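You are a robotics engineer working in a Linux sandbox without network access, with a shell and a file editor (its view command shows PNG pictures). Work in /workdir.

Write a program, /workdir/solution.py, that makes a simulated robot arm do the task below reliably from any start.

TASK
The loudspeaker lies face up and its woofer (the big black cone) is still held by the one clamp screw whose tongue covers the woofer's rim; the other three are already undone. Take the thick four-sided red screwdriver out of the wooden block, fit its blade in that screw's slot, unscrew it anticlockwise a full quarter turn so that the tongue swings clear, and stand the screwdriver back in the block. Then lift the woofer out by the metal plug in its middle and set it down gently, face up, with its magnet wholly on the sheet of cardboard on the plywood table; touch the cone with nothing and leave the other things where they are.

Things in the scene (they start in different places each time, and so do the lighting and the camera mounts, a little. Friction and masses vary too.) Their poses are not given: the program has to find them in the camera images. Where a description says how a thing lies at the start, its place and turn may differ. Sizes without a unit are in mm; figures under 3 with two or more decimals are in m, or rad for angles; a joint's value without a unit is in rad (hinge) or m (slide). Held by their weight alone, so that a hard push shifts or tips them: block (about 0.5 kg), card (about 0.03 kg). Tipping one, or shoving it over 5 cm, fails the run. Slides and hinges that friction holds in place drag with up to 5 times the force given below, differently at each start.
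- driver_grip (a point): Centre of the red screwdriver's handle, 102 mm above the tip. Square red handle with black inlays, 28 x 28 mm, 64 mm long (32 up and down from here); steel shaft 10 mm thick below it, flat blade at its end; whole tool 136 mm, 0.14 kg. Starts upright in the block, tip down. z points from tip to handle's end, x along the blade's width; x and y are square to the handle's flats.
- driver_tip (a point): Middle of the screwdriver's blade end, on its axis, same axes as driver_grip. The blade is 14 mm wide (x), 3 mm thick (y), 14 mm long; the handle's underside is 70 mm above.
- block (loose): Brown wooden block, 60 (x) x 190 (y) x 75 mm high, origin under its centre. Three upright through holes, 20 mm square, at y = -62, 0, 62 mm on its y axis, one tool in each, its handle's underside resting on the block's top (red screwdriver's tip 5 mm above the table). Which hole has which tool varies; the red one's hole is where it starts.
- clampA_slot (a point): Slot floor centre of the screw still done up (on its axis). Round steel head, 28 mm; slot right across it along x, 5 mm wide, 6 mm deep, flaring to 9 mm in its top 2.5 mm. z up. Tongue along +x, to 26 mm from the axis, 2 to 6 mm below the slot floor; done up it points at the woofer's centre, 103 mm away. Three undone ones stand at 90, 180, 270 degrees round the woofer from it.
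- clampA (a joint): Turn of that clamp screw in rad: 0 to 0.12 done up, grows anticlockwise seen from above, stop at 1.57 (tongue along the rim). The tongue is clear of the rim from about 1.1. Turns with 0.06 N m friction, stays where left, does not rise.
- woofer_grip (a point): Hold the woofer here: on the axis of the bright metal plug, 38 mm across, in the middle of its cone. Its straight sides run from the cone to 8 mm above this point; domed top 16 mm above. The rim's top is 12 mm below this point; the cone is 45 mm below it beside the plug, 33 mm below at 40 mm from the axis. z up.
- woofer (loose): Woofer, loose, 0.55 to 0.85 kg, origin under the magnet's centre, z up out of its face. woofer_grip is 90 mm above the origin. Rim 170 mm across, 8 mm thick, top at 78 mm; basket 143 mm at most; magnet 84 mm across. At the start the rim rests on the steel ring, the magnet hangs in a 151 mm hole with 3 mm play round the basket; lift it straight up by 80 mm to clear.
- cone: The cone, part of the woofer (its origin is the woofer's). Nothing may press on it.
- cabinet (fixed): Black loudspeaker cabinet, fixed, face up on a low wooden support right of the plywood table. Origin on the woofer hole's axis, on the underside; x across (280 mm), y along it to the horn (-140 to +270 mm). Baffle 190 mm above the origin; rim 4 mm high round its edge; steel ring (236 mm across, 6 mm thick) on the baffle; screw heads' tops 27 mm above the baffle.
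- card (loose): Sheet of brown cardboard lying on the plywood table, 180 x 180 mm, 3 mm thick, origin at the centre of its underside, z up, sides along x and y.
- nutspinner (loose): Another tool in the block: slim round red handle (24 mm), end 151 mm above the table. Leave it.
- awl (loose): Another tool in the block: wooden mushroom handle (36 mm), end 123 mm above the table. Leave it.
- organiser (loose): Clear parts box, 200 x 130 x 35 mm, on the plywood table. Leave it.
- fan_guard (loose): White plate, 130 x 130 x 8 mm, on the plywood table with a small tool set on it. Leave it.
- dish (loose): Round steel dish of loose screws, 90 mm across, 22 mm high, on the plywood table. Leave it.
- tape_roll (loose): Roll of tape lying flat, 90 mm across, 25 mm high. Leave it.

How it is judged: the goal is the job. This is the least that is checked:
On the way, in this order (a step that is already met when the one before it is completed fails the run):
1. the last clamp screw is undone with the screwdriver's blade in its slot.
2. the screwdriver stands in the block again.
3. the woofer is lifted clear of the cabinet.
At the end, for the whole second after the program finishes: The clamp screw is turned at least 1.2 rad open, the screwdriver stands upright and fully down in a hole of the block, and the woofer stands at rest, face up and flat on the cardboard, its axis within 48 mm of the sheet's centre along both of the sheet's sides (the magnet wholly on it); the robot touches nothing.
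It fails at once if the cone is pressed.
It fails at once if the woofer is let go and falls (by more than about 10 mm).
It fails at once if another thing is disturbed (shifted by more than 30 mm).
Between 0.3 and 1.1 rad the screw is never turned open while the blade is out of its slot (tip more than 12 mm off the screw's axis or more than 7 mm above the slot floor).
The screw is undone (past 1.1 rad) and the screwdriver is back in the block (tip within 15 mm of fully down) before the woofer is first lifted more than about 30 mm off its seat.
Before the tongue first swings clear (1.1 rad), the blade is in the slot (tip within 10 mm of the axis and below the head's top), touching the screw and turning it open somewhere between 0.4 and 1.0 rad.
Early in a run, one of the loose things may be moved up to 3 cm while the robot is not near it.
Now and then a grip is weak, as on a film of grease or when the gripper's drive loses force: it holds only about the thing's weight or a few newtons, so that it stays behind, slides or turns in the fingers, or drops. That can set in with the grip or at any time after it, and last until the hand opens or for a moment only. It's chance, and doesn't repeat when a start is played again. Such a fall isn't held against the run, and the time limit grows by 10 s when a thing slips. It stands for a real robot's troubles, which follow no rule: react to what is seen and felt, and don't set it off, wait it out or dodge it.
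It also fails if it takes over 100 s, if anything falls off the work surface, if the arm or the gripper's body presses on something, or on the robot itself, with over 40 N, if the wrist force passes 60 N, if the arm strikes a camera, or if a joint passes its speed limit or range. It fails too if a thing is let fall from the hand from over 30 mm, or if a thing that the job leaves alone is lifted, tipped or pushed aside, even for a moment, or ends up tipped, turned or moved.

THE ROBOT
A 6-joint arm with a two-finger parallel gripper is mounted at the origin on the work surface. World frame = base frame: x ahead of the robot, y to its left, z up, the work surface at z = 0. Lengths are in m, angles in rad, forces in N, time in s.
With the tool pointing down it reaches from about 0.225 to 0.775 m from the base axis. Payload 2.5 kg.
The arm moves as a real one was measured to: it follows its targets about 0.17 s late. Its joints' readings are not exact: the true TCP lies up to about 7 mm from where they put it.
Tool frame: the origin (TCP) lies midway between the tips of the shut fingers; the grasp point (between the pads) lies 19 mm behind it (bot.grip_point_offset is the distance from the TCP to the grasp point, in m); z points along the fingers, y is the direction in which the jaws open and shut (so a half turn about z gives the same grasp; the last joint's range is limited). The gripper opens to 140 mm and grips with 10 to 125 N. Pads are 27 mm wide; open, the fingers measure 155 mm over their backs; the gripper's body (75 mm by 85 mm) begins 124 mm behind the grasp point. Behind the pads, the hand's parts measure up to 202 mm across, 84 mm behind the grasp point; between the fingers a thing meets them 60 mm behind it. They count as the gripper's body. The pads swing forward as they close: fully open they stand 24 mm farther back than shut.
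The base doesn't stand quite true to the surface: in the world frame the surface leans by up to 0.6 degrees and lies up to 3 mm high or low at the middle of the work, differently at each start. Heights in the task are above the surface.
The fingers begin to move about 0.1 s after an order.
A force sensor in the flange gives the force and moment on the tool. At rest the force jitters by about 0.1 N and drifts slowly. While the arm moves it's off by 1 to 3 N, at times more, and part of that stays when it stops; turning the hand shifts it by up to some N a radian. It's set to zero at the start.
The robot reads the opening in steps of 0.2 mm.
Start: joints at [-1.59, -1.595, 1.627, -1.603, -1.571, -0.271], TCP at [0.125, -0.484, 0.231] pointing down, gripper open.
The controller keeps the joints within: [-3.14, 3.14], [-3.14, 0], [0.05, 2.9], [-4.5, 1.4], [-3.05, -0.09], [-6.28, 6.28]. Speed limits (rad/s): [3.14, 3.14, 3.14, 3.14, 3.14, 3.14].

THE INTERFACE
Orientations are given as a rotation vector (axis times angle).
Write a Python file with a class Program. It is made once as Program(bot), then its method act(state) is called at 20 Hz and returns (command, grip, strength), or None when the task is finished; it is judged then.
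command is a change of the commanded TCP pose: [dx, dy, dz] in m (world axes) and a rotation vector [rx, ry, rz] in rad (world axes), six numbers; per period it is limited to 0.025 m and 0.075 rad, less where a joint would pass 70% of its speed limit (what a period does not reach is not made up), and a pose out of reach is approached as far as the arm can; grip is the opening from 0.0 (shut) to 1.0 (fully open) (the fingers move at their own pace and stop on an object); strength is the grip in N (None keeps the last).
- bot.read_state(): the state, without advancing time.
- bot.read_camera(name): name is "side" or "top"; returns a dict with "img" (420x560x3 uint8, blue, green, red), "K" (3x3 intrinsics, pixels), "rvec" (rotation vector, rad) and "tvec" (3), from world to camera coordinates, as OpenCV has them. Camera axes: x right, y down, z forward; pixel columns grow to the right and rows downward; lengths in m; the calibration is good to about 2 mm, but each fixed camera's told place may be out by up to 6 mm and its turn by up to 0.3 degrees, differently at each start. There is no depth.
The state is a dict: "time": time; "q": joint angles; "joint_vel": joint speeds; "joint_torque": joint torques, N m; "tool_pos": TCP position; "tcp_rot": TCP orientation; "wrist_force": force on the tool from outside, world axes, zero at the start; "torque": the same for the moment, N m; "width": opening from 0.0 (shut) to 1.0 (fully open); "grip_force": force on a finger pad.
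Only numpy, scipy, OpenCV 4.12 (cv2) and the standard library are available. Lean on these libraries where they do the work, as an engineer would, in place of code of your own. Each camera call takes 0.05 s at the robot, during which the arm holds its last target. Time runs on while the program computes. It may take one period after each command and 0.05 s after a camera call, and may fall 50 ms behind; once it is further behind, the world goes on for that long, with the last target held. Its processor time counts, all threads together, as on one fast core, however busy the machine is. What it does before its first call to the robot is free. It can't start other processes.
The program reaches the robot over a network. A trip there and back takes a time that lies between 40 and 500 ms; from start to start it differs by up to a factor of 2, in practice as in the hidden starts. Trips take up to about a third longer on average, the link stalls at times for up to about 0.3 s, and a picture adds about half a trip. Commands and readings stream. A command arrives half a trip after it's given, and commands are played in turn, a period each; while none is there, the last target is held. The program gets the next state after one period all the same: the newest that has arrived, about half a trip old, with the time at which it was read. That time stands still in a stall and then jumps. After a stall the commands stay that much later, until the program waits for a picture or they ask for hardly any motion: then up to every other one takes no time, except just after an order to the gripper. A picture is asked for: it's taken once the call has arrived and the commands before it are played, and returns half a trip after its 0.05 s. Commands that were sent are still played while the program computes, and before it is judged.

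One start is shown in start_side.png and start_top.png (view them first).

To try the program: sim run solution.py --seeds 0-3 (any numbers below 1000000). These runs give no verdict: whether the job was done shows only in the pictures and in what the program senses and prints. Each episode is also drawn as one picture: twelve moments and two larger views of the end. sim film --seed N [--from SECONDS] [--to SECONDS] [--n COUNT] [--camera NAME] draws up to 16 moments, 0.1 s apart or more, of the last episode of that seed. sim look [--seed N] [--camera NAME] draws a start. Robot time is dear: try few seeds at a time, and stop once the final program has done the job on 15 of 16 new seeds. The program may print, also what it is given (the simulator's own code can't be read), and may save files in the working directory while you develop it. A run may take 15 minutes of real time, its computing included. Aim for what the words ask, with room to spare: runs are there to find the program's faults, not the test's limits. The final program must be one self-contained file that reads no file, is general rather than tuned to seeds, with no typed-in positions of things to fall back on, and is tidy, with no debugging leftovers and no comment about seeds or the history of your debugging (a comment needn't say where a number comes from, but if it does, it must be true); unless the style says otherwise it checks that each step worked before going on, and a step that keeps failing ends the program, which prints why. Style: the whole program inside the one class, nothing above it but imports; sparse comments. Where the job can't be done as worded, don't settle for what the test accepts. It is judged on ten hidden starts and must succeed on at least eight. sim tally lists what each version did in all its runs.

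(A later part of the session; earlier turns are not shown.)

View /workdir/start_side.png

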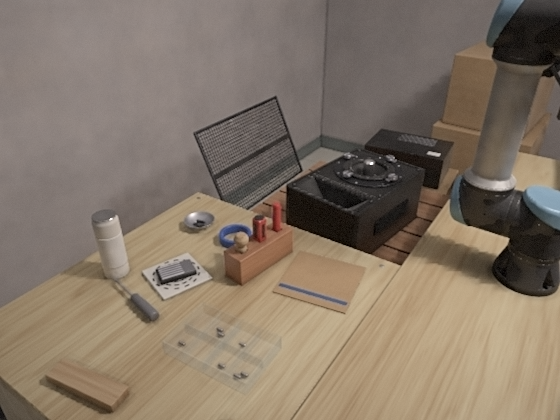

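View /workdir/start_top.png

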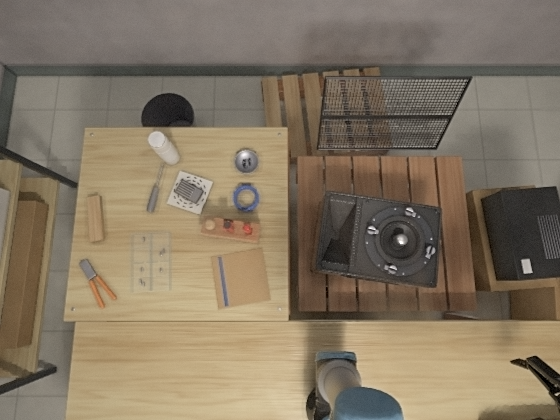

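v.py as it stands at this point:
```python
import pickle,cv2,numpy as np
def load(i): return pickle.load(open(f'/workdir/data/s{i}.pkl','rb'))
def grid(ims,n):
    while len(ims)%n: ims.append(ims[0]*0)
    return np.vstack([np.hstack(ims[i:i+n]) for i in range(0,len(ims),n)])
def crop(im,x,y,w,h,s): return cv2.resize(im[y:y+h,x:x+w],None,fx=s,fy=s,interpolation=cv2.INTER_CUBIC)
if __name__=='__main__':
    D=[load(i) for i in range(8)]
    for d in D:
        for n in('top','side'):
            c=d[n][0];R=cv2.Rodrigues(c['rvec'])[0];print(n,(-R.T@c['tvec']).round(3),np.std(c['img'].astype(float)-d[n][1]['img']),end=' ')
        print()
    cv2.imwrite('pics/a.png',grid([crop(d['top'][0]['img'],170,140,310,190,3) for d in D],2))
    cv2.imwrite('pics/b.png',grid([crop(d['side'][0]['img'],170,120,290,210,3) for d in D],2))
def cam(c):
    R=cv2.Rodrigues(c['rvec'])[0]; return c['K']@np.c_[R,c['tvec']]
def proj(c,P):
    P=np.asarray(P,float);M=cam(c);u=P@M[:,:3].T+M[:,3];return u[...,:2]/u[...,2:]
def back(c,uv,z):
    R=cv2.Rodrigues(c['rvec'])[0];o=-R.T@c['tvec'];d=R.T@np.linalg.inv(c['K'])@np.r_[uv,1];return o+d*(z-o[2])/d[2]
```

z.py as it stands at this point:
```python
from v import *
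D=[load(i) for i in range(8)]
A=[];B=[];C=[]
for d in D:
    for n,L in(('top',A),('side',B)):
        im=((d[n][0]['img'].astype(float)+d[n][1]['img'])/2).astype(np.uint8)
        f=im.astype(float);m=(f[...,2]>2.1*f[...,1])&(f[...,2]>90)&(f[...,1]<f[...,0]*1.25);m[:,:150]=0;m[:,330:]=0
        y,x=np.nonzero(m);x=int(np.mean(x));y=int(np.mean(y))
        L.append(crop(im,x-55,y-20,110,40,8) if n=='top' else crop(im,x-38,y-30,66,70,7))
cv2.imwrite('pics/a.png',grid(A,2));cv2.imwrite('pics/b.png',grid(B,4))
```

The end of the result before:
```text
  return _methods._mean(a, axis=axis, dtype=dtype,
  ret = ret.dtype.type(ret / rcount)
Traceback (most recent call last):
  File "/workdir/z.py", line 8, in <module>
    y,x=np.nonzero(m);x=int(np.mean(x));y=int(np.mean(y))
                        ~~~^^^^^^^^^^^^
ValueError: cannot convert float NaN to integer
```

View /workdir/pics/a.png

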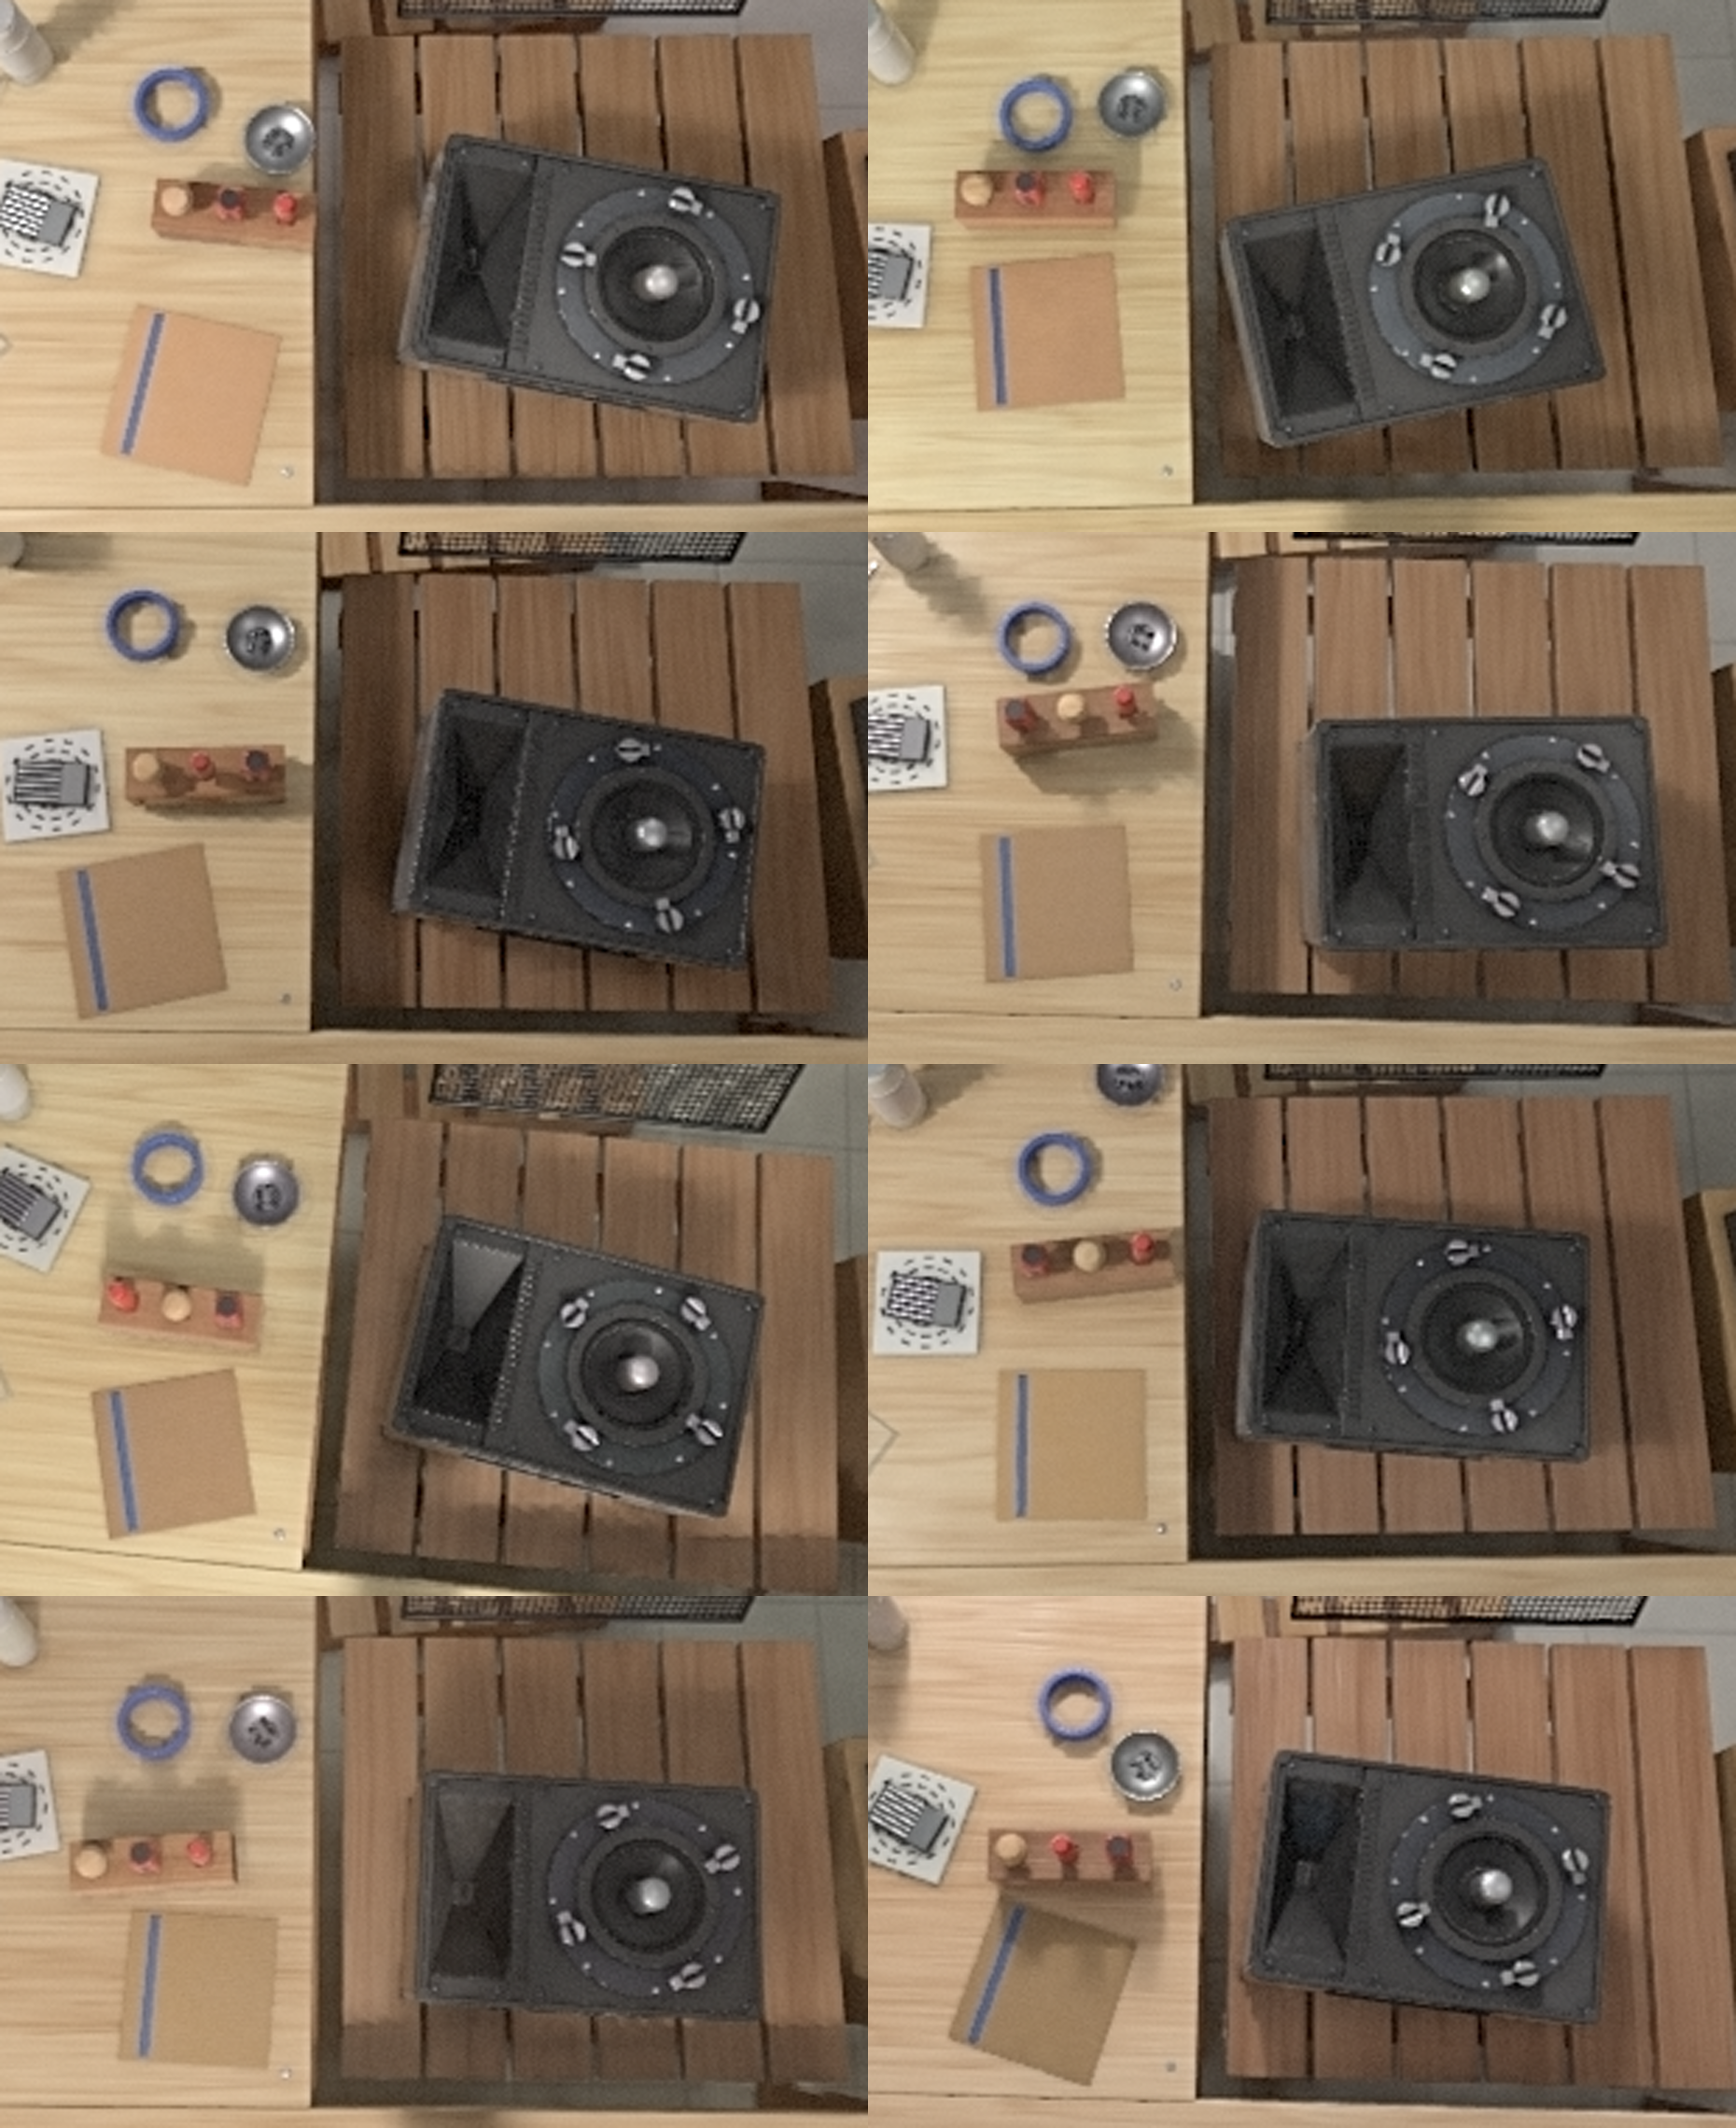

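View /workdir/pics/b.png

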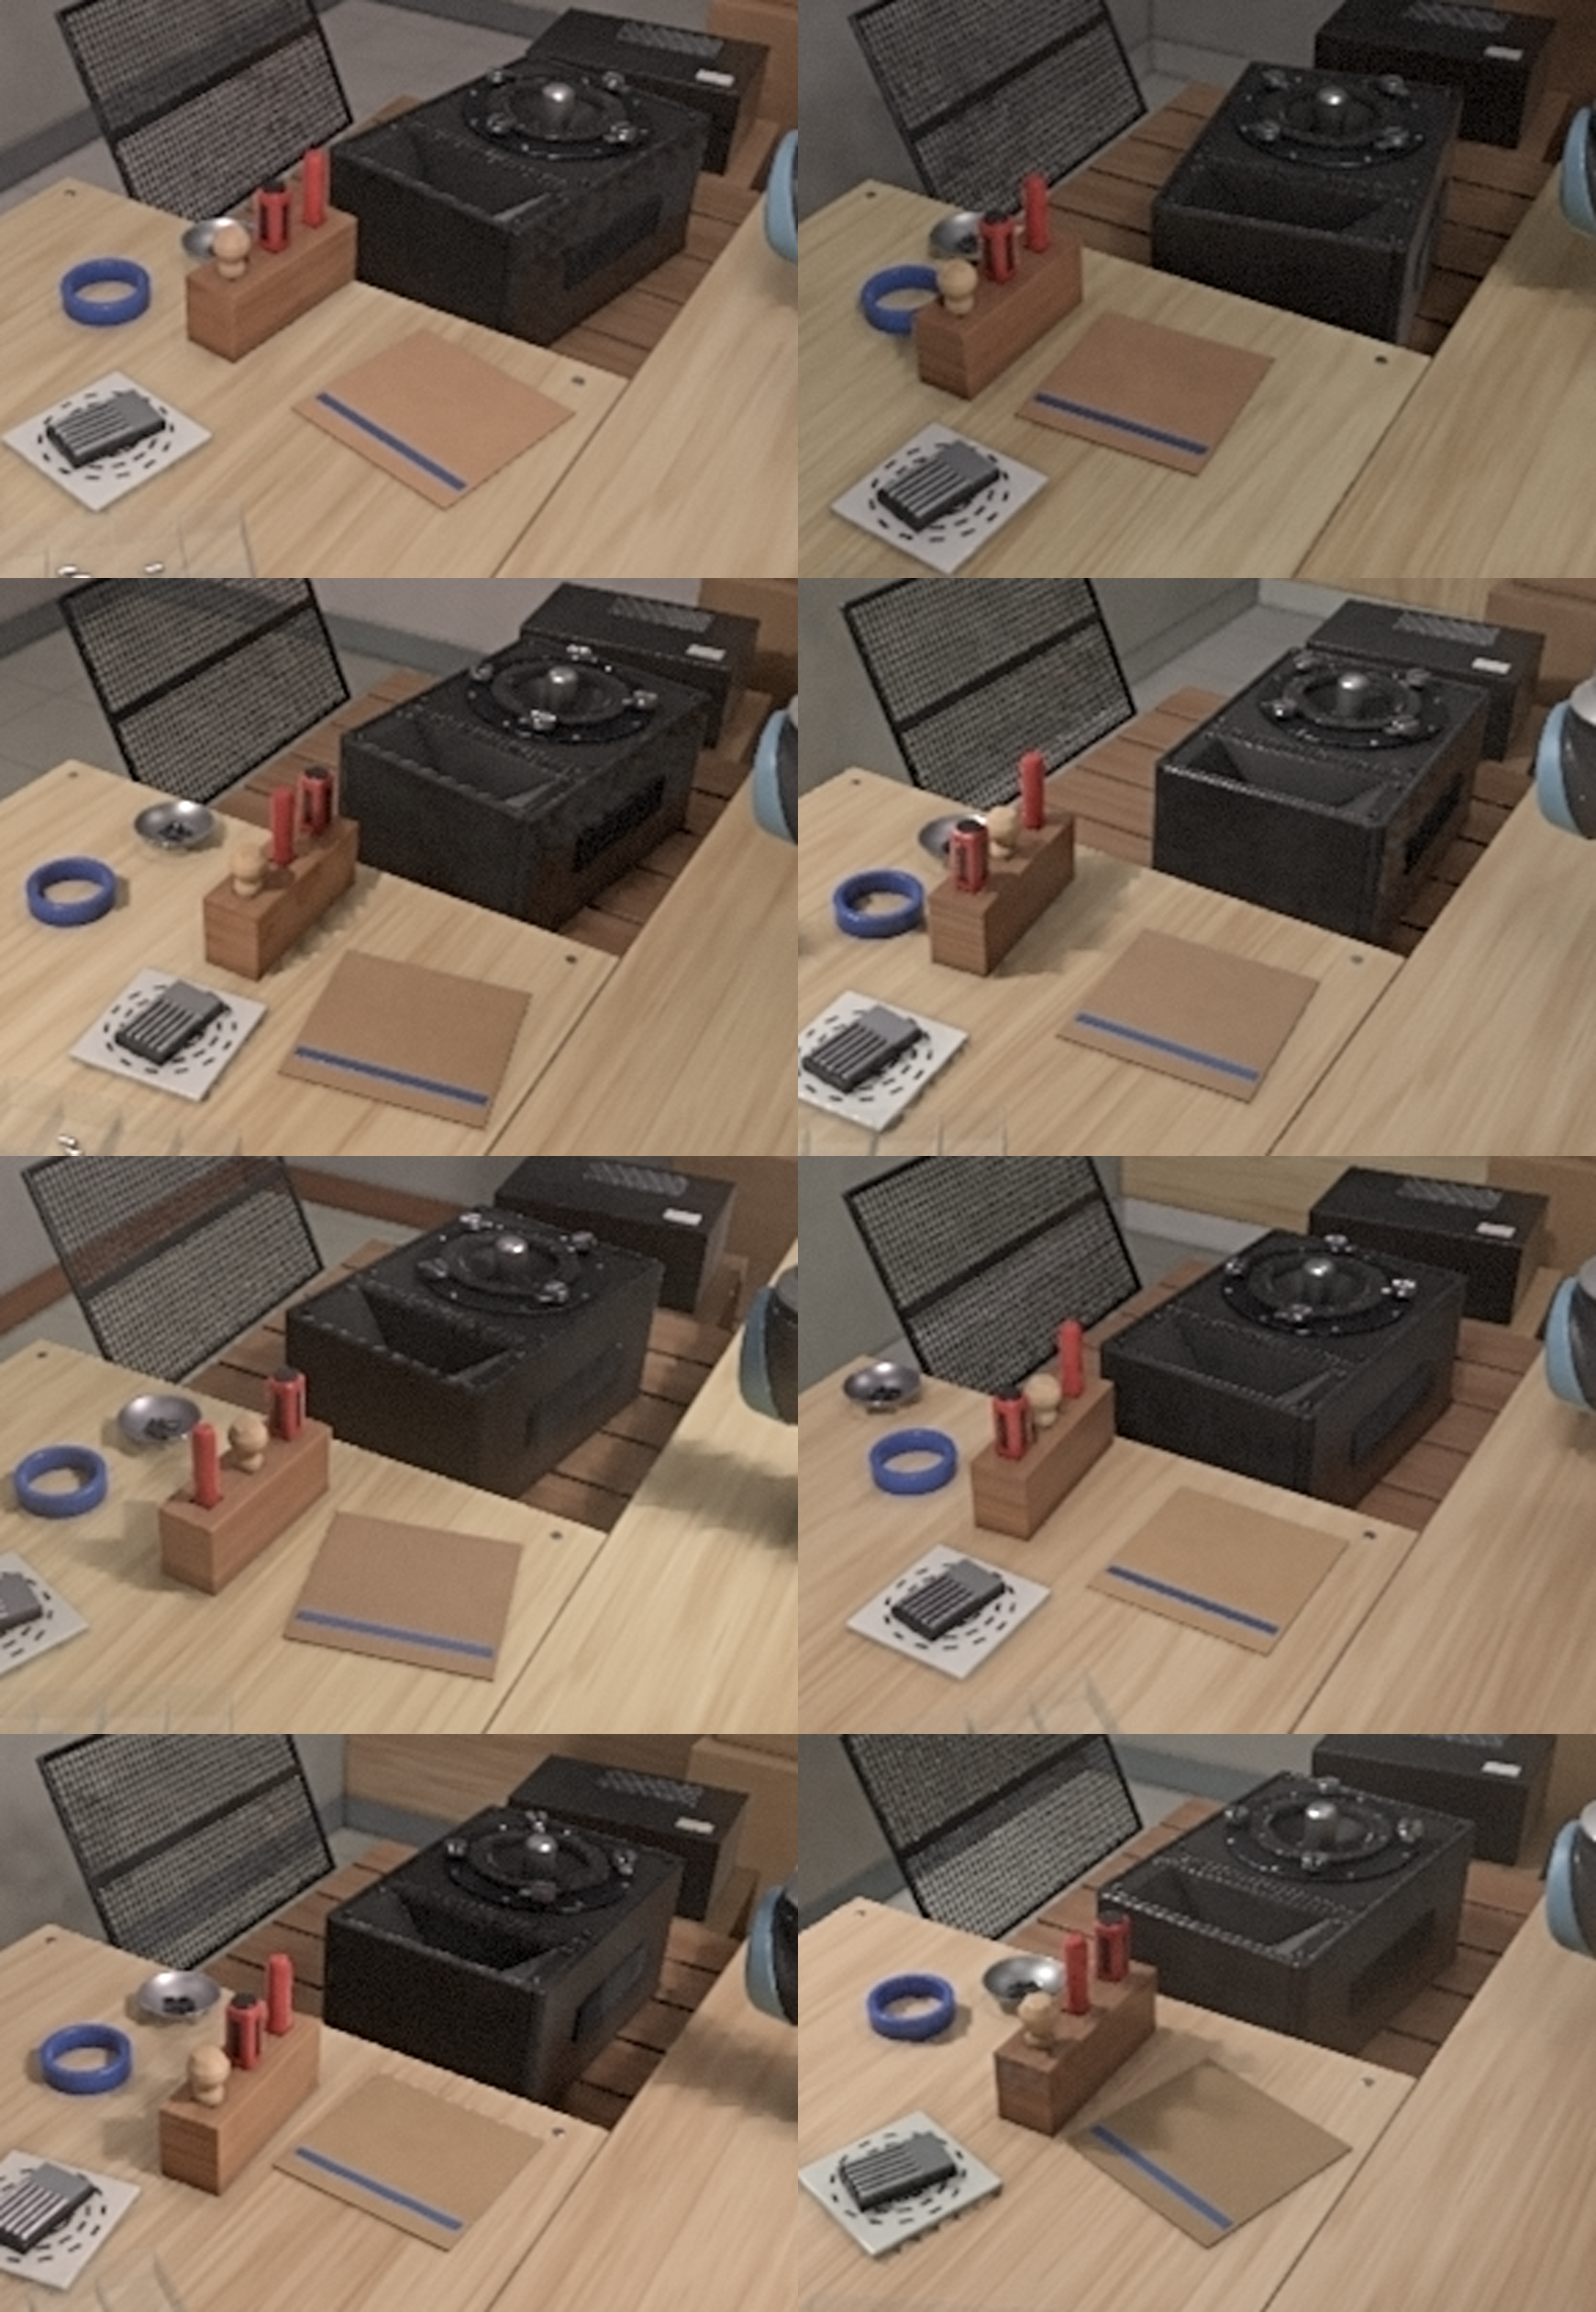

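```bash
cd /workdir; sed -i 's/>2.1\*f/>1.7*f/; s/330:/295:/' z.py; python3 z.py && python3 -c "
import cv2,numpy as np
a=cv2.imread('pics/a.png');b=cv2.imread('pics/b.png');a=cv2.resize(a,(1400,1018));b=cv2.resize(b,(1400,742));cv2.imwrite('pics/c.png',np.vstack([a,b]))"
```

View /workdir/pics/c.png

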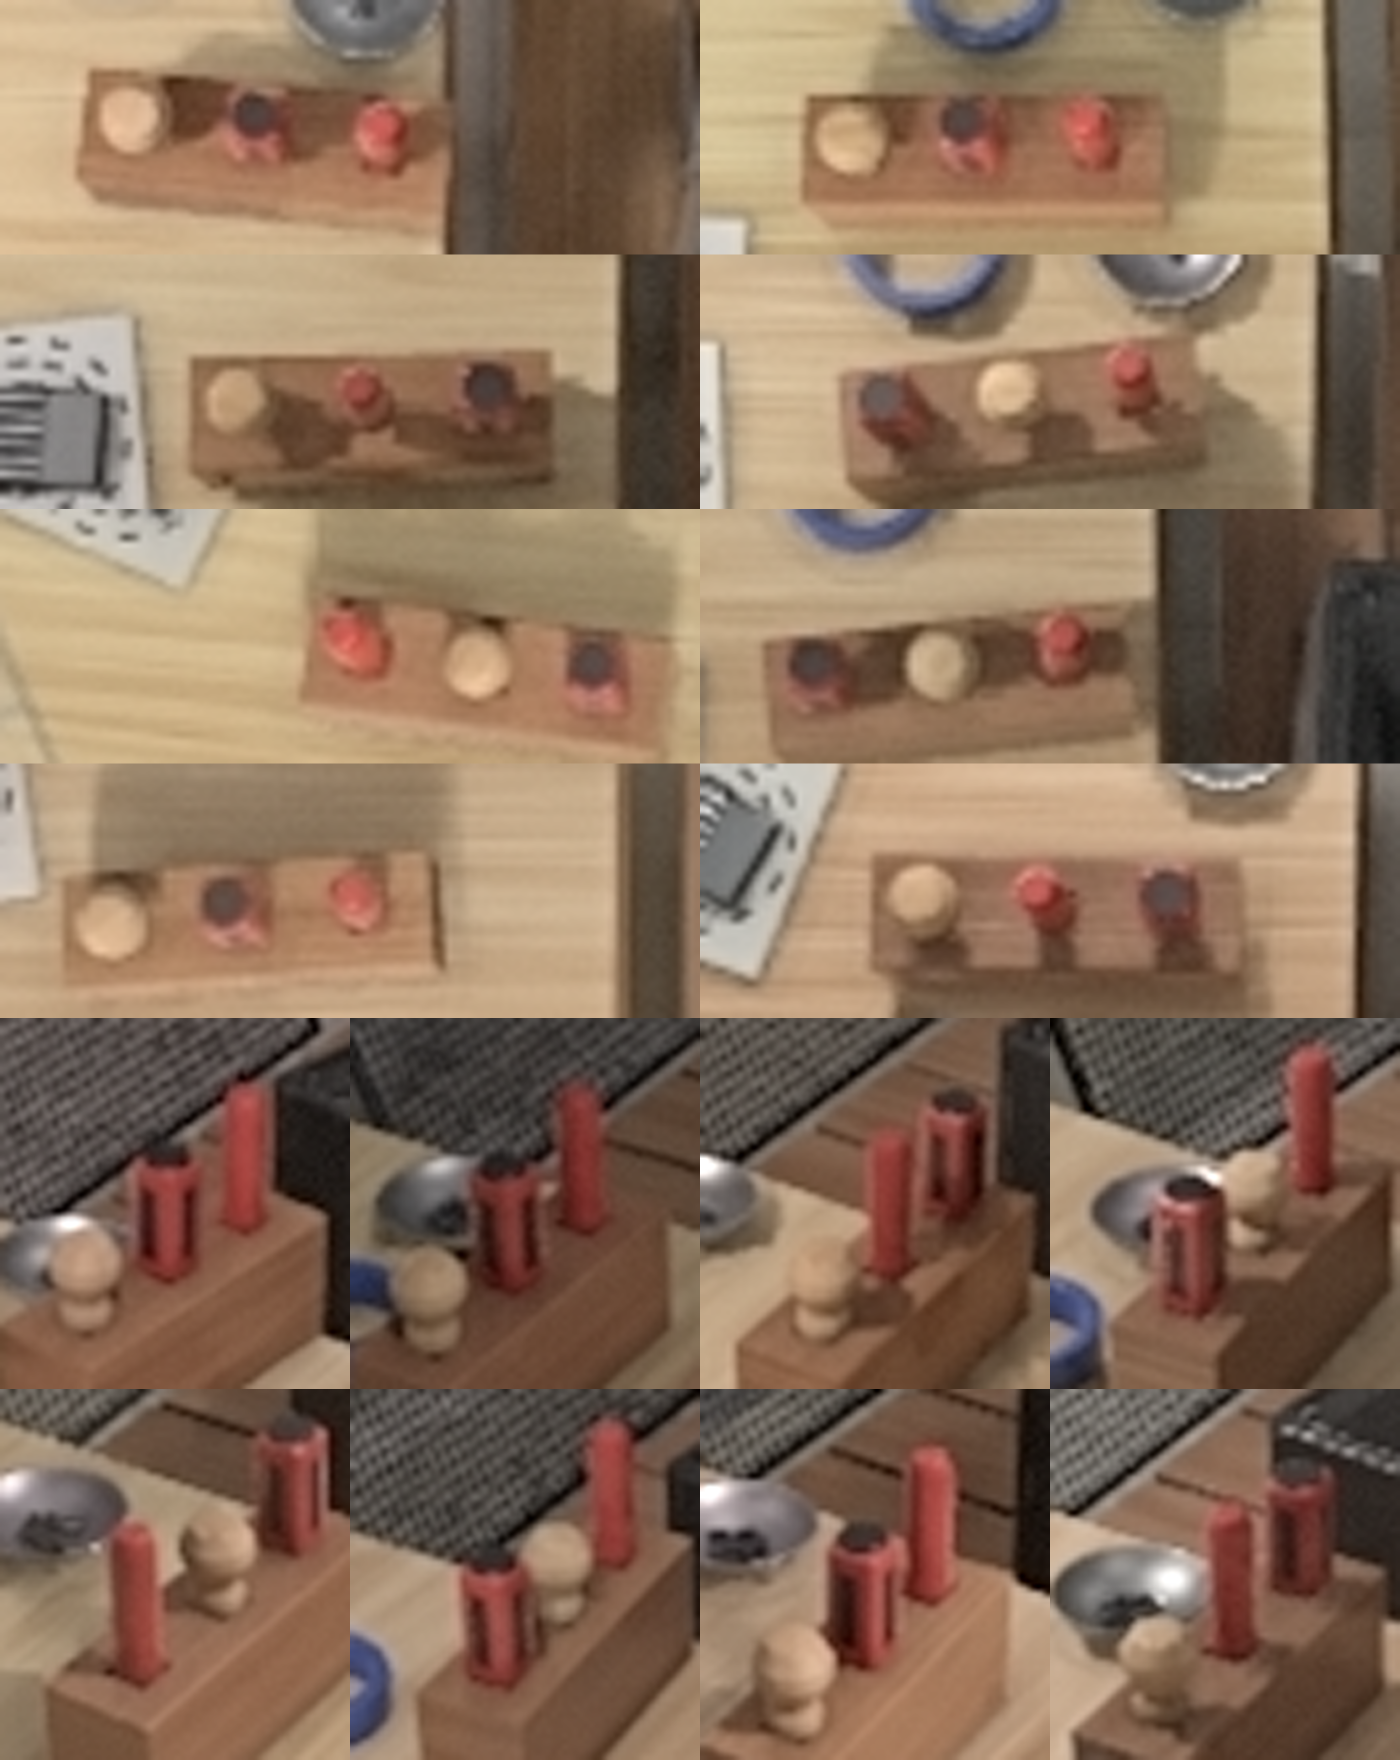

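```bash
cd /workdir; cat > z.py <<'E'
from v import *
D=[load(i) for i in range(8)]
A=[];B=[]
for d in D:
    uv=[]
    for n,box in(('top',(360,215,440,260)),('side',(340,145,385,172))):
        g=cv2.GaussianBlur(d[n][0]['img'][...,0].astype(np.float32),(0,0),4 if n=='top' else 2)[box[1]:box[3],box[0]:box[2]]
        y,x=np.unravel_index(g.argmax(),g.shape);uv.append((x+box[0],y+box[1]))
    X=cv2.triangulatePoints(cam(d['top'][0]),cam(d['side'][0]),np.float64(uv[0]),np.float64(uv[1]));print((X[:3]/X[3]).ravel().round(4))
    for n,L,u in(('top',A,uv[0]),('side',B,uv[1])):
        im=((d[n][0]['img'].astype(float)+d[n][1]['img'])/2*(1 if n=='top' else 2)).clip(0,255).astype(np.uint8)
        L.append(crop(im,u[0]-42,u[1]-42,84,84,6) if n=='top' else crop(im,u[0]-42,u[1]-16,84,44,6))
cv2.imwrite('pics/c.png',np.vstack([grid(A[:6],3),grid(B[:6],3)]))
E
python3 z.py
```

View /workdir/pics/c.png

```text
[ 0.5281 -0.2738  0.0615]
[ 0.5144 -0.1923  0.0779]
[ 0.522  -0.2712  0.0604]
[ 0.5079 -0.2812  0.0702]
[ 0.5348 -0.2505  0.0675]
[ 0.5298 -0.2179  0.0647]
[ 0.5191 -0.2691  0.0764]
[ 0.5343 -0.2101  0.0691]
```

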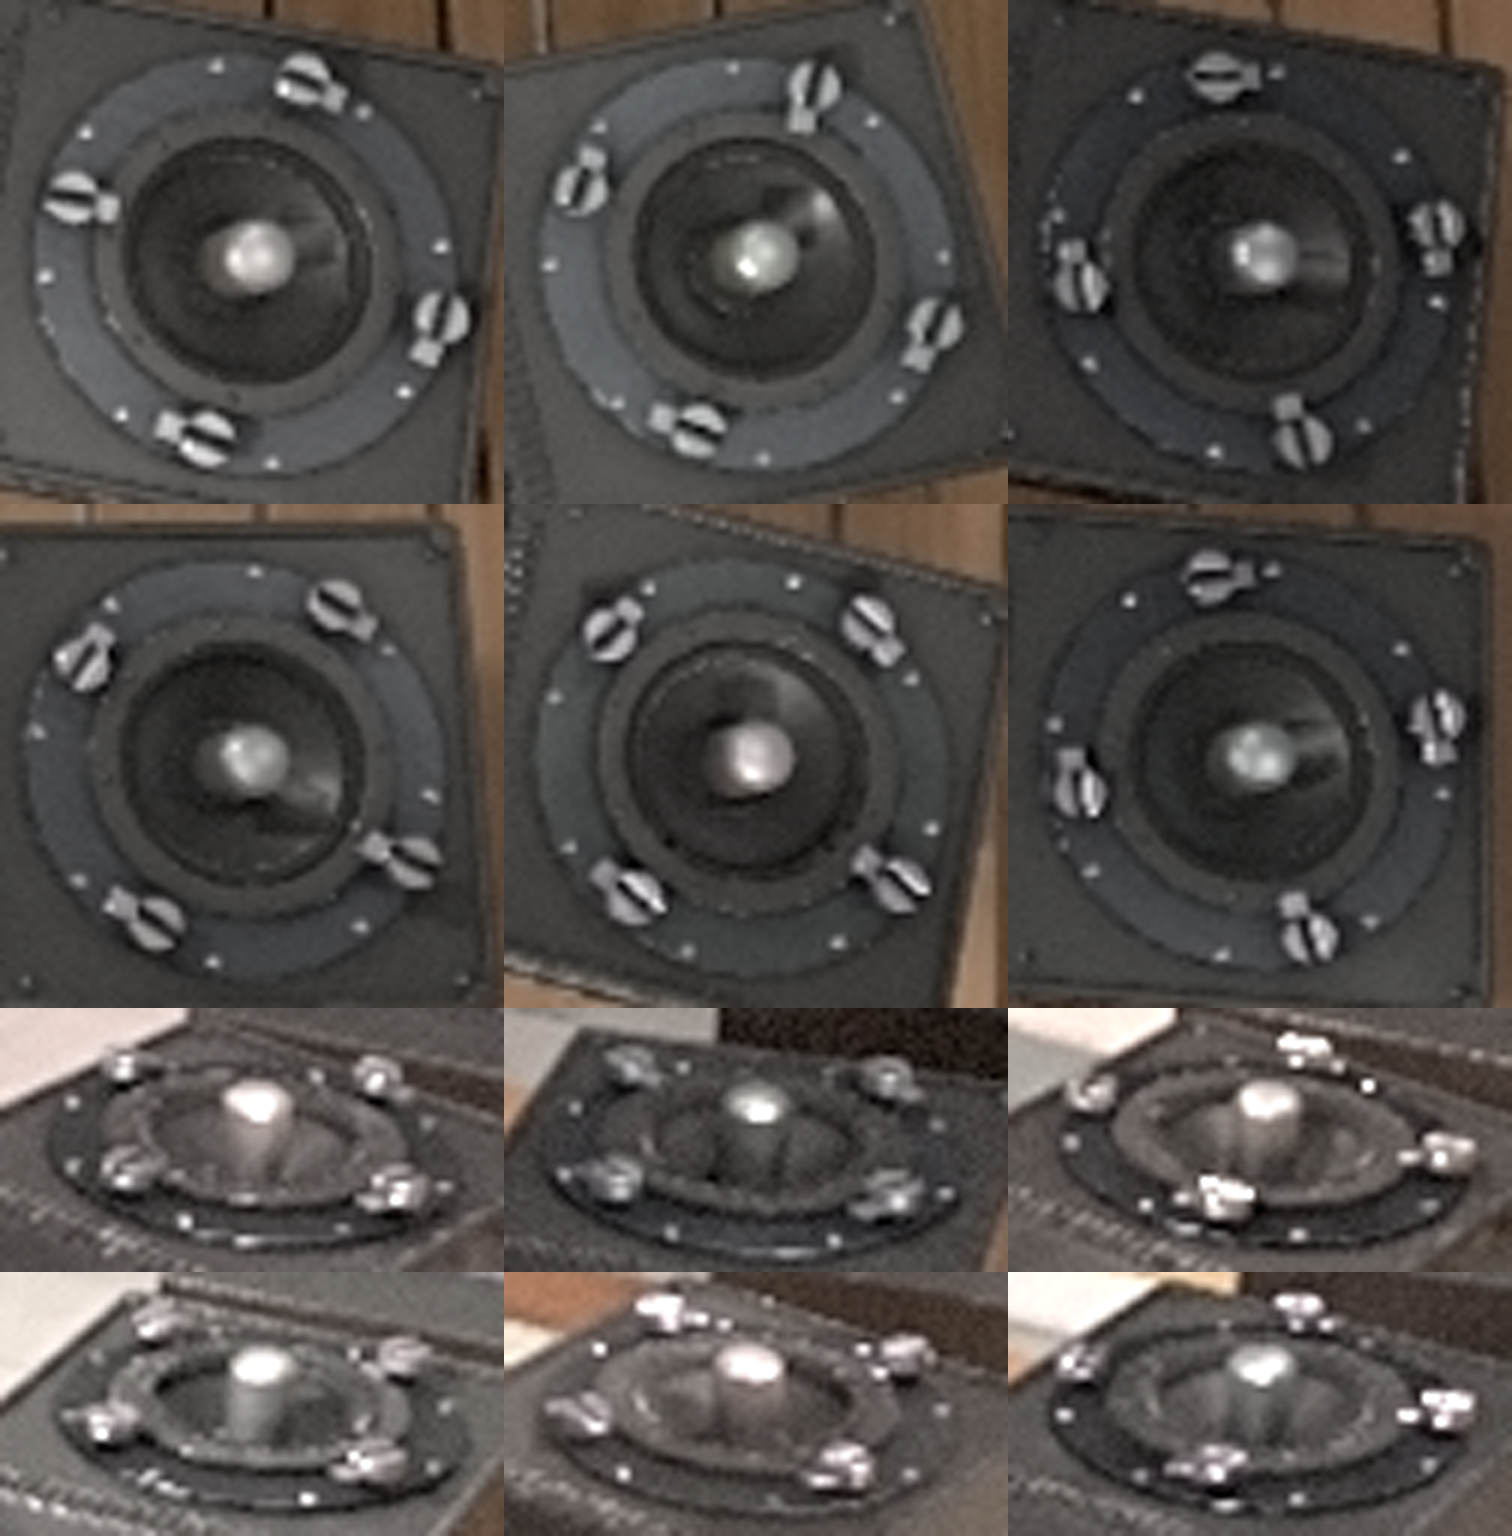

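```bash
cd /workdir; cat > p_vision.py <<'E'
    # ---- geometry ----

    @staticmethod
    def unit(angle):
        return np.array([np.cos(angle), np.sin(angle), 0.0])

    @staticmethod
    def wrap(angle, period=2 * np.pi):
        return (angle + period / 2) % period - period / 2

    def look(self, name):
        shot = self.bot.read_camera(name)
        turn = cv2.Rodrigues(np.asarray(shot["rvec"], float))[0]
        return {"img": shot["img"].astype(np.float32), "eye": -turn.T @ shot["tvec"],
                "P": shot["K"] @ np.c_[turn, shot["tvec"]]}

    @staticmethod
    def project(shot, points):
        h = np.asarray(points) @ shot["P"][:, :3].T + shot["P"][:, 3]
        return h[..., :2] / h[..., 2:]

    @staticmethod
    def on_plane(shot, pixels, z):
        pixels = np.asarray(pixels, float)
        rays = np.concatenate([pixels, np.ones_like(pixels[..., :1])], -1) @ np.linalg.inv(shot["P"][:, :3]).T
        return shot["eye"] + rays * (z - shot["eye"][2]) / rays[..., 2:]

    def sample(self, shot, points):
        uv = self.project(shot, points).astype(np.float32)
        return cv2.remap(shot["img"], uv, None, cv2.INTER_LINEAR, borderMode=cv2.BORDER_REPLICATE)

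    def plan_view(self, shot, z, step):
        """The arm's reach, resampled on the plane at height z."""
        x, y = np.mgrid[0.2:0.8:step, -0.6:0.6:step]
        points = np.dstack([x, y, np.full_like(x, z)])
        return points, self.sample(shot, points)

    def patch(self, shot, point, radius):
        """Pixels within radius of a world point, and their colours."""
        offsets = np.mgrid[-radius:radius + 1, -radius:radius + 1].reshape(2, -1).T
        uv = np.rint(self.project(shot, point)).astype(int) + offsets[np.hypot(*offsets.T) <= radius + 0.3]
        uv = np.clip(uv, 0, np.array(shot["img"].shape[1::-1]) - 1)
        return uv, shot["img"][uv[:, 1], uv[:, 0]]

    @staticmethod
    def blur(img, sigma):
        return cv2.GaussianBlur(img.astype(np.float32), (0, 0), sigma)

    @staticmethod
    def redness(img):
        blue, green, red = np.moveaxis(img, -1, 0)
        return (red - 2 * green + np.minimum(blue, green)) / (red + 20)

    @staticmethod
    def unexplained(layers, values):
        """What is left of the pixels after giving each model layer its best shade."""
        layers = np.column_stack(layers)
        gram = layers.T @ layers + 1e-4 * np.eye(layers.shape[1])
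        return (values - layers @ np.linalg.solve(gram, layers.T @ values)).ravel()

    # ---- finding things ----

    def screw_misfit(self, shot, patch, head, heading):
        uv, colours = patch
        along, across = self.unit(heading), self.unit(heading + np.pi / 2)
        top = self.on_plane(shot, uv, head[2]) - head
        low = self.on_plane(shot, uv, head[2] - 0.008) - head
        soft = 0.0008
        disc = expit((0.014 - np.hypot(top[:, 0], top[:, 1])) / soft)
        left, right = expit((top @ across - 0.003) / soft), expit((-top @ across - 0.003) / soft)
        tongue = expit((0.008 - abs(low @ across)) / soft) * expit((0.013 - abs(low @ along - 0.013)) / soft)
        layers = [np.ones(len(uv)), disc * (left + right), tongue * (1 - disc)]
        grey = colours.mean(1)
        return self.unexplained(layers, np.minimum(grey, np.percentile(grey, 95)))

    def find_screws(self, shot):
        """Centre of the four screw heads' tops, their bearings from it, and how far each is open."""
        step = 0.004
        points, view = self.plan_view(shot, 0.0, step)
        steel = 2 * view.min(2) - view.max(2)
        spots = self.blur(steel, 2.5) - self.blur(view.max(2), 7)
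        best = (-np.inf,)
        for scale in (0.96, 1.0, 1.04, 1.08, 1.12):
            for bearing in np.arange(0, np.pi / 2, 0.07):
                score = spots
                for k in range(4):
                    shift = self.unit(bearing + k * np.pi / 2)[:2] * self.SCREW_RADIUS * scale / step
                    score = np.minimum(score, np.roll(spots, np.rint(shift).astype(int), (0, 1)))
                if score.max() > best[0]:
                    best = score.max(), points.reshape(-1, 3)[score.argmax()], bearing, scale
        contrast, centre, bearing, scale = best
        centre = self.on_plane(shot, self.project(shot, centre), shot["eye"][2] * (1 - 1 / scale))
        quarters = np.arange(4) * np.pi / 2
        patches = [self.patch(shot, centre + self.SCREW_RADIUS * self.unit(bearing + q), 10) for q in quarters]

        def misfit(p):
            return np.concatenate([
                self.screw_misfit(shot, patch, p[:3] + self.SCREW_RADIUS * self.unit(p[3] + q), p[3] + q + np.pi + turn)
                for patch, q, turn in zip(patches, quarters, p[4:])])

        guesses = [np.r_[centre, bearing, 1.5 * (np.arange(4) != shut)] for shut in range(4)]
        guess = min(guesses, key=lambda p: np.sum(misfit(p) ** 2))
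        fit = least_squares(misfit, guess, x_scale=[0.001, 0.001, 0.005, 0.01, 0.1, 0.1, 0.1, 0.1], ftol=1e-4, max_nfev=15)
        self.dbg = contrast, fit.fun.std()
        return fit.x[:3], fit.x[3] + quarters, fit.x[4:]

    def fit_disc(self, shot, centre, radius):
        """Centre of a level disc that differs in colour from what is round it."""
        for _ in range(2):
            uv, colours = self.patch(shot, centre, int(radius / 0.003) + 2)
            points = self.on_plane(shot, uv, centre[2])

            def misfit(p):
                disc = expit((radius - np.hypot(*(points[:, :2] - p).T)) / 0.001)
                return self.unexplained([np.ones(len(uv)), disc], colours[:, 2] - colours[:, 0] / 2)

            centre = np.r_[least_squares(misfit, centre[:2], x_scale=0.001, ftol=1e-4).x, centre[2]]
        return centre

    def find_block(self, shot):
        """Centre of the block's top and the heading of its x axis."""
        points, view = self.plan_view(shot, 0.13, 0.003)
        spinner = points.reshape(-1, 3)[self.blur(self.redness(view), 3).argmax()] * [1, 1, 0] + [0, 0, self.BLOCK_TOP]
        guesses = [np.r_[(spinner + hole * self.unit(heading + np.pi / 2))[:2], heading]
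                   for hole in self.HOLES for heading in np.arange(-np.pi / 2, np.pi / 2, 0.06)]

        def cost(p, gap):
            inside, outside = self.outline(shot, np.r_[p[:2], self.BLOCK_TOP], p[2], 0.03, 0.095, gap)
            tint = lambda c: (c[..., 2] - c[..., 1]) / (c[..., 2] + 10)
            return -np.tanh((tint(inside) - tint(outside)) / 0.15).mean()

        p = min(guesses, key=lambda p: cost(p, 0.008))
        for gap in (0.006, 0.003):
            fit = minimize(cost, p, (gap,), "Nelder-Mead", options={
                "initial_simplex": p + np.vstack([np.zeros(3), np.diag([0.003, 0.003, 0.03])]), "xatol": 3e-4, "fatol": 1})
            p = fit.x
        self.dbg = fit.fun
        return np.r_[p[:2], self.BLOCK_TOP], p[2]

    def outline(self, shot, centre, heading, half_x, half_y, gap):
        """Colours just inside and just outside the four sides of a level rectangle."""
        x, y = self.unit(heading), self.unit(heading + np.pi / 2)
        run = np.linspace(-0.85, 0.85, 20)[:, None]
        sides = centre + np.array([half_x * x + run * half_y * y, -half_x * x + run * half_y * y,
                                   half_y * y + run * half_x * x, -half_y * y + run * half_x * x])
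        normals = gap * np.array([x, -x, y, -y])[:, None]
        return self.sample(shot, sides - normals), self.sample(shot, sides + normals)

    def find_cap(self, shot, block, heading):
        """The dark cap on the end of the screwdriver's handle."""
        x, y = np.mgrid[-0.02:0.0201:0.002, -0.02:0.0201:0.002]
        best = (np.inf,)
        for hole in self.HOLES:
            points = block + hole * self.unit(heading + np.pi / 2) + np.dstack([x, y, 0 * x + self.CAP_TOP - self.BLOCK_TOP])
            view = self.sample(shot, points)
            warmth = self.blur(view[..., 2] - view[..., 0], 2.5)[5:-5, 5:-5]
            if warmth.min() < best[0]:
                best = warmth.min(), points[5:-5, 5:-5].reshape(-1, 3)[warmth.argmin()]
        self.dbg = best[0]
        return self.fit_disc(shot, best[1], 0.012)

    def find_card(self, shot):
        """Centre of the cardboard: the square whose side the blue strip runs along."""
        step = 0.003
        points, view = self.plan_view(shot, 0.003, step)
        count, labels = cv2.connectedComponents((view[..., 0] > 1.05 * view[..., 2] + 3).astype(np.uint8))
        guesses = []
        for label in np.nonzero(np.bincount(labels.ravel())[1:] > 80)[0] + 1:
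            strip = points[labels == label]
            spread, axes = np.linalg.eigh(np.cov(strip[:, :2].T))
            width, length = np.sqrt(12 * spread)
            if width < 0.025 and 0.13 < length < 0.2:
                heading = np.arctan2(axes[1, 0], axes[0, 0])
                guesses += [np.r_[(strip.mean(0) + side * self.unit(heading))[:2], heading] for side in (-0.065, 0.065)]
        if not guesses:
            return None

        def cost(p):
            inside, outside = self.outline(shot, np.r_[p[:2], 0.003], p[2], 0.09, 0.09, 0.005)
            return -np.tanh((outside[..., 1] / (inside[..., 1] + 1) - 1) / 0.2).mean()

        p = min(guesses, key=cost)
        fit = minimize(cost, p, (), "Nelder-Mead", options={
            "initial_simplex": p + np.vstack([np.zeros(3), np.diag([0.003, 0.003, 0.03])]), "xatol": 3e-4, "fatol": 1})
        self.dbg = [round(float(cost(g)),2) for g in guesses], fit.fun, (fit.x - p).round(4)
        return np.r_[fit.x[:2], 0.003]

E
cat > p_head.py <<'E'
import cv2
import numpy as np
from scipy.optimize import least_squares, minimize
from scipy.spatial.transform import Rotation
from scipy.special import expit


class Program:
    DT = 0.05
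    SCREW_RADIUS = 0.103
    BLOCK_TOP = 0.075
    CAP_TOP = 0.141
    HOLES = (-0.062, 0.0, 0.062)

E
cat > t.py <<'E'
from v import *
import time,glob
np.set_printoptions(precision=4,suppress=True,linewidth=200)
exec(open('p_head.py').read()+open('p_vision.py').read())
class B:
    def read_camera(s,n): return s.d[n][s.k]
P=Program.__new__(Program);P.bot=B()
for i in range(8):
  for k in range(2):
    P.bot.d=load(i);P.bot.k=k;s=P.look('top');t=time.time()
    c,b,o=P.find_screws(s);print(i,'screws',c,round(b[0],4),o,np.array(P.dbg),round(time.time()-t,2));t=time.time()
    bl,h=P.find_block(s);d=P.dbg;cap=P.find_cap(s,bl,h);print('   block',bl,round(h,3),round(d,2),'cap',cap,np.array([(cap-bl)@P.unit(h),(cap-bl)@P.unit(h+np.pi/2)]),round(P.dbg),round(time.time()-t,2))
    if k==0:print('   card',P.find_card(s),P.dbg)
E
python3 t.py
```

```text
0 screws [ 0.5291 -0.2721  0.0656] 1.2425 [0.1232 1.5118 1.5485 1.4832] [21.4517 18.7498] 0.1
   block [0.6166 0.2196 0.075 ] -0.086 -0.32 cap [0.6177 0.2212 0.141 ] [0.0009 0.0017] 33 0.03
   card None 33.12375
0 screws [ 0.5291 -0.2721  0.0656] 1.2425 [0.1215 1.5126 1.549  1.4838] [21.3065 18.7118] 0.08
   block [0.6165 0.2197 0.075 ] -0.086 -0.32 cap [0.6176 0.2213 0.141 ] [0.001  0.0017] 34 0.03
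1 screws [ 0.5171 -0.1959  0.0601] 1.1797 [1.5308 1.5383 1.5181 0.0699] [15.7288 15.7597] 0.07
   block [0.6344 0.3197 0.075 ] -0.021 -0.42 cap [0.6381 0.3207 0.141 ] [0.0037 0.0011] 32 0.03
   card None 32.074642
1 screws [ 0.5171 -0.1959  0.0602] 1.1797 [1.5297 1.5415 1.5212 0.0723] [15.4074 15.7199] 0.1
   block [0.6345 0.3199 0.075 ] -0.021 -0.43 cap [0.638  0.3208 0.141 ] [0.0035 0.001 ] 32 0.03
2 screws [ 0.5171 -0.2698  0.0625] 0.1839 [1.4666 1.4727 0.0446 1.4969] [18.3248 12.8876] 0.07
   block [0.5795 0.261  0.075 ] 0.044 -0.38 cap [0.5822 0.1967 0.141 ] [-0.0001 -0.0643] 26 0.03
   card [0.3959 0.338  0.003 ] ([-0.02, -0.54], np.float64(-0.861541748046875), array([0.0056, 0.0052, 0.0005]))
2 screws [ 0.5171 -0.2698  0.0625] 0.1839 [1.4693 1.4736 0.045  1.5022] [18.236  12.8158] 0.07
   block [0.5794 0.2609 0.075 ] 0.047 -0.39 cap [0.5823 0.1966 0.141 ] [-0.0001 -0.0644] 26 0.03
3 screws [ 0.504  -0.2785  0.068 ] 1.0365 [1.4605 1.5314 0.073  1.5707] [11.3923 15.3482] 0.09
   block [0.6253 0.2807 0.075 ] 0.145 -0.28 cap [0.6163 0.341  0.141 ] [-0.0002  0.061 ] 29 0.03
   card [0.4053 0.3049 0.003 ] ([-0.07, -0.6], np.float64(-0.716072678565979), array([0.0015, 0.0047, 0.0039]))
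3 screws [ 0.504  -0.2786  0.0679] 1.0368 [1.4607 1.5327 0.0762 1.5753] [11.2977 15.3626] 0.1
   block [0.6256 0.2807 0.075 ] 0.144 -0.28 cap [0.6163 0.3411 0.141 ] [-0.0006  0.0611] 28 0.03
4 screws [ 0.532  -0.2486  0.0659] 0.925 [ 1.5217  1.5277 -0.0043  1.5041] [19.7461 15.6506] 0.08
   block [0.5595 0.3007 0.075 ] -0.038 -0.39 cap [0.5597 0.2401 0.141 ] [ 0.0025 -0.0606] 32 0.03
   card [0.3927 0.3015 0.003 ] ([-0.09, -0.77], np.float64(-0.921124279499054), array([ 0.0019,  0.0056, -0.0017]))
4 screws [ 0.532  -0.2485  0.066 ] 0.9252 [ 1.5186  1.5265 -0.0027  1.5053] [19.6485 15.6822] 0.07
   block [0.5595 0.3004 0.075 ] -0.039 -0.39 cap [0.5597 0.2401 0.141 ] [ 0.0026 -0.0602] 32 0.04
5 screws [ 0.5304 -0.2198  0.0541] 0.1961 [1.4859 1.443  0.01   1.4986] [14.2575 15.1279] 0.1
   block [0.6222 0.2397 0.075 ] 0.116 -0.28 cap [0.6179 0.2992 0.141 ] [0.0026 0.0595] 27 0.03
   card None 27.015583
5 screws [ 0.5305 -0.2199  0.0538] 0.1957 [1.489  1.4435 0.0084 1.4983] [14.4081 15.0936] 0.08
   block [0.6222 0.2395 0.075 ] 0.11 -0.28 cap [0.618  0.2993 0.141 ] [0.0023 0.0599] 27 0.03
6 screws [ 0.5212 -0.2675  0.0717] 0.456 [1.4896 1.4853 1.5749 0.0891] [11.7711 12.0947] 0.11
   block [0.5557 0.3136 0.075 ] 0.096 -0.28 cap [0.5563 0.3179 0.141 ] [0.001  0.0042] 38 0.05
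   card None 38.002533
6 screws [ 0.5212 -0.2676  0.0716] 0.4559 [1.4917 1.4869 1.5754 0.0934] [11.8608 12.1197] 0.12
   block [0.5556 0.3134 0.075 ] 0.098 -0.28 cap [0.5563 0.3178 0.141 ] [0.0012 0.0043] 38 0.05
7 screws [ 0.5252 -0.2119  0.0636] 0.3372 [1.5014 0.058  1.5094 1.5162] [17.0054 14.904 ] 0.1
   block [0.546  0.2807 0.075 ] 0.011 -0.23 cap [0.5467 0.218  0.141 ] [ 0.     -0.0628] 29 0.05
   card [0.3951 0.3141 0.003 ] ([-0.07, -0.76], np.float64(-0.9034011960029602), array([ 0.0046,  0.0034, -0.0097]))
7 screws [ 0.5252 -0.2119  0.0636] 0.3374 [1.4997 0.0547 1.5085 1.5146] [16.9893 14.5711] 0.11
   block [0.5463 0.2807 0.075 ] 0.01 -0.23 cap [0.5469 0.218  0.141 ] [-0.0001 -0.0627] 29 0.05
```

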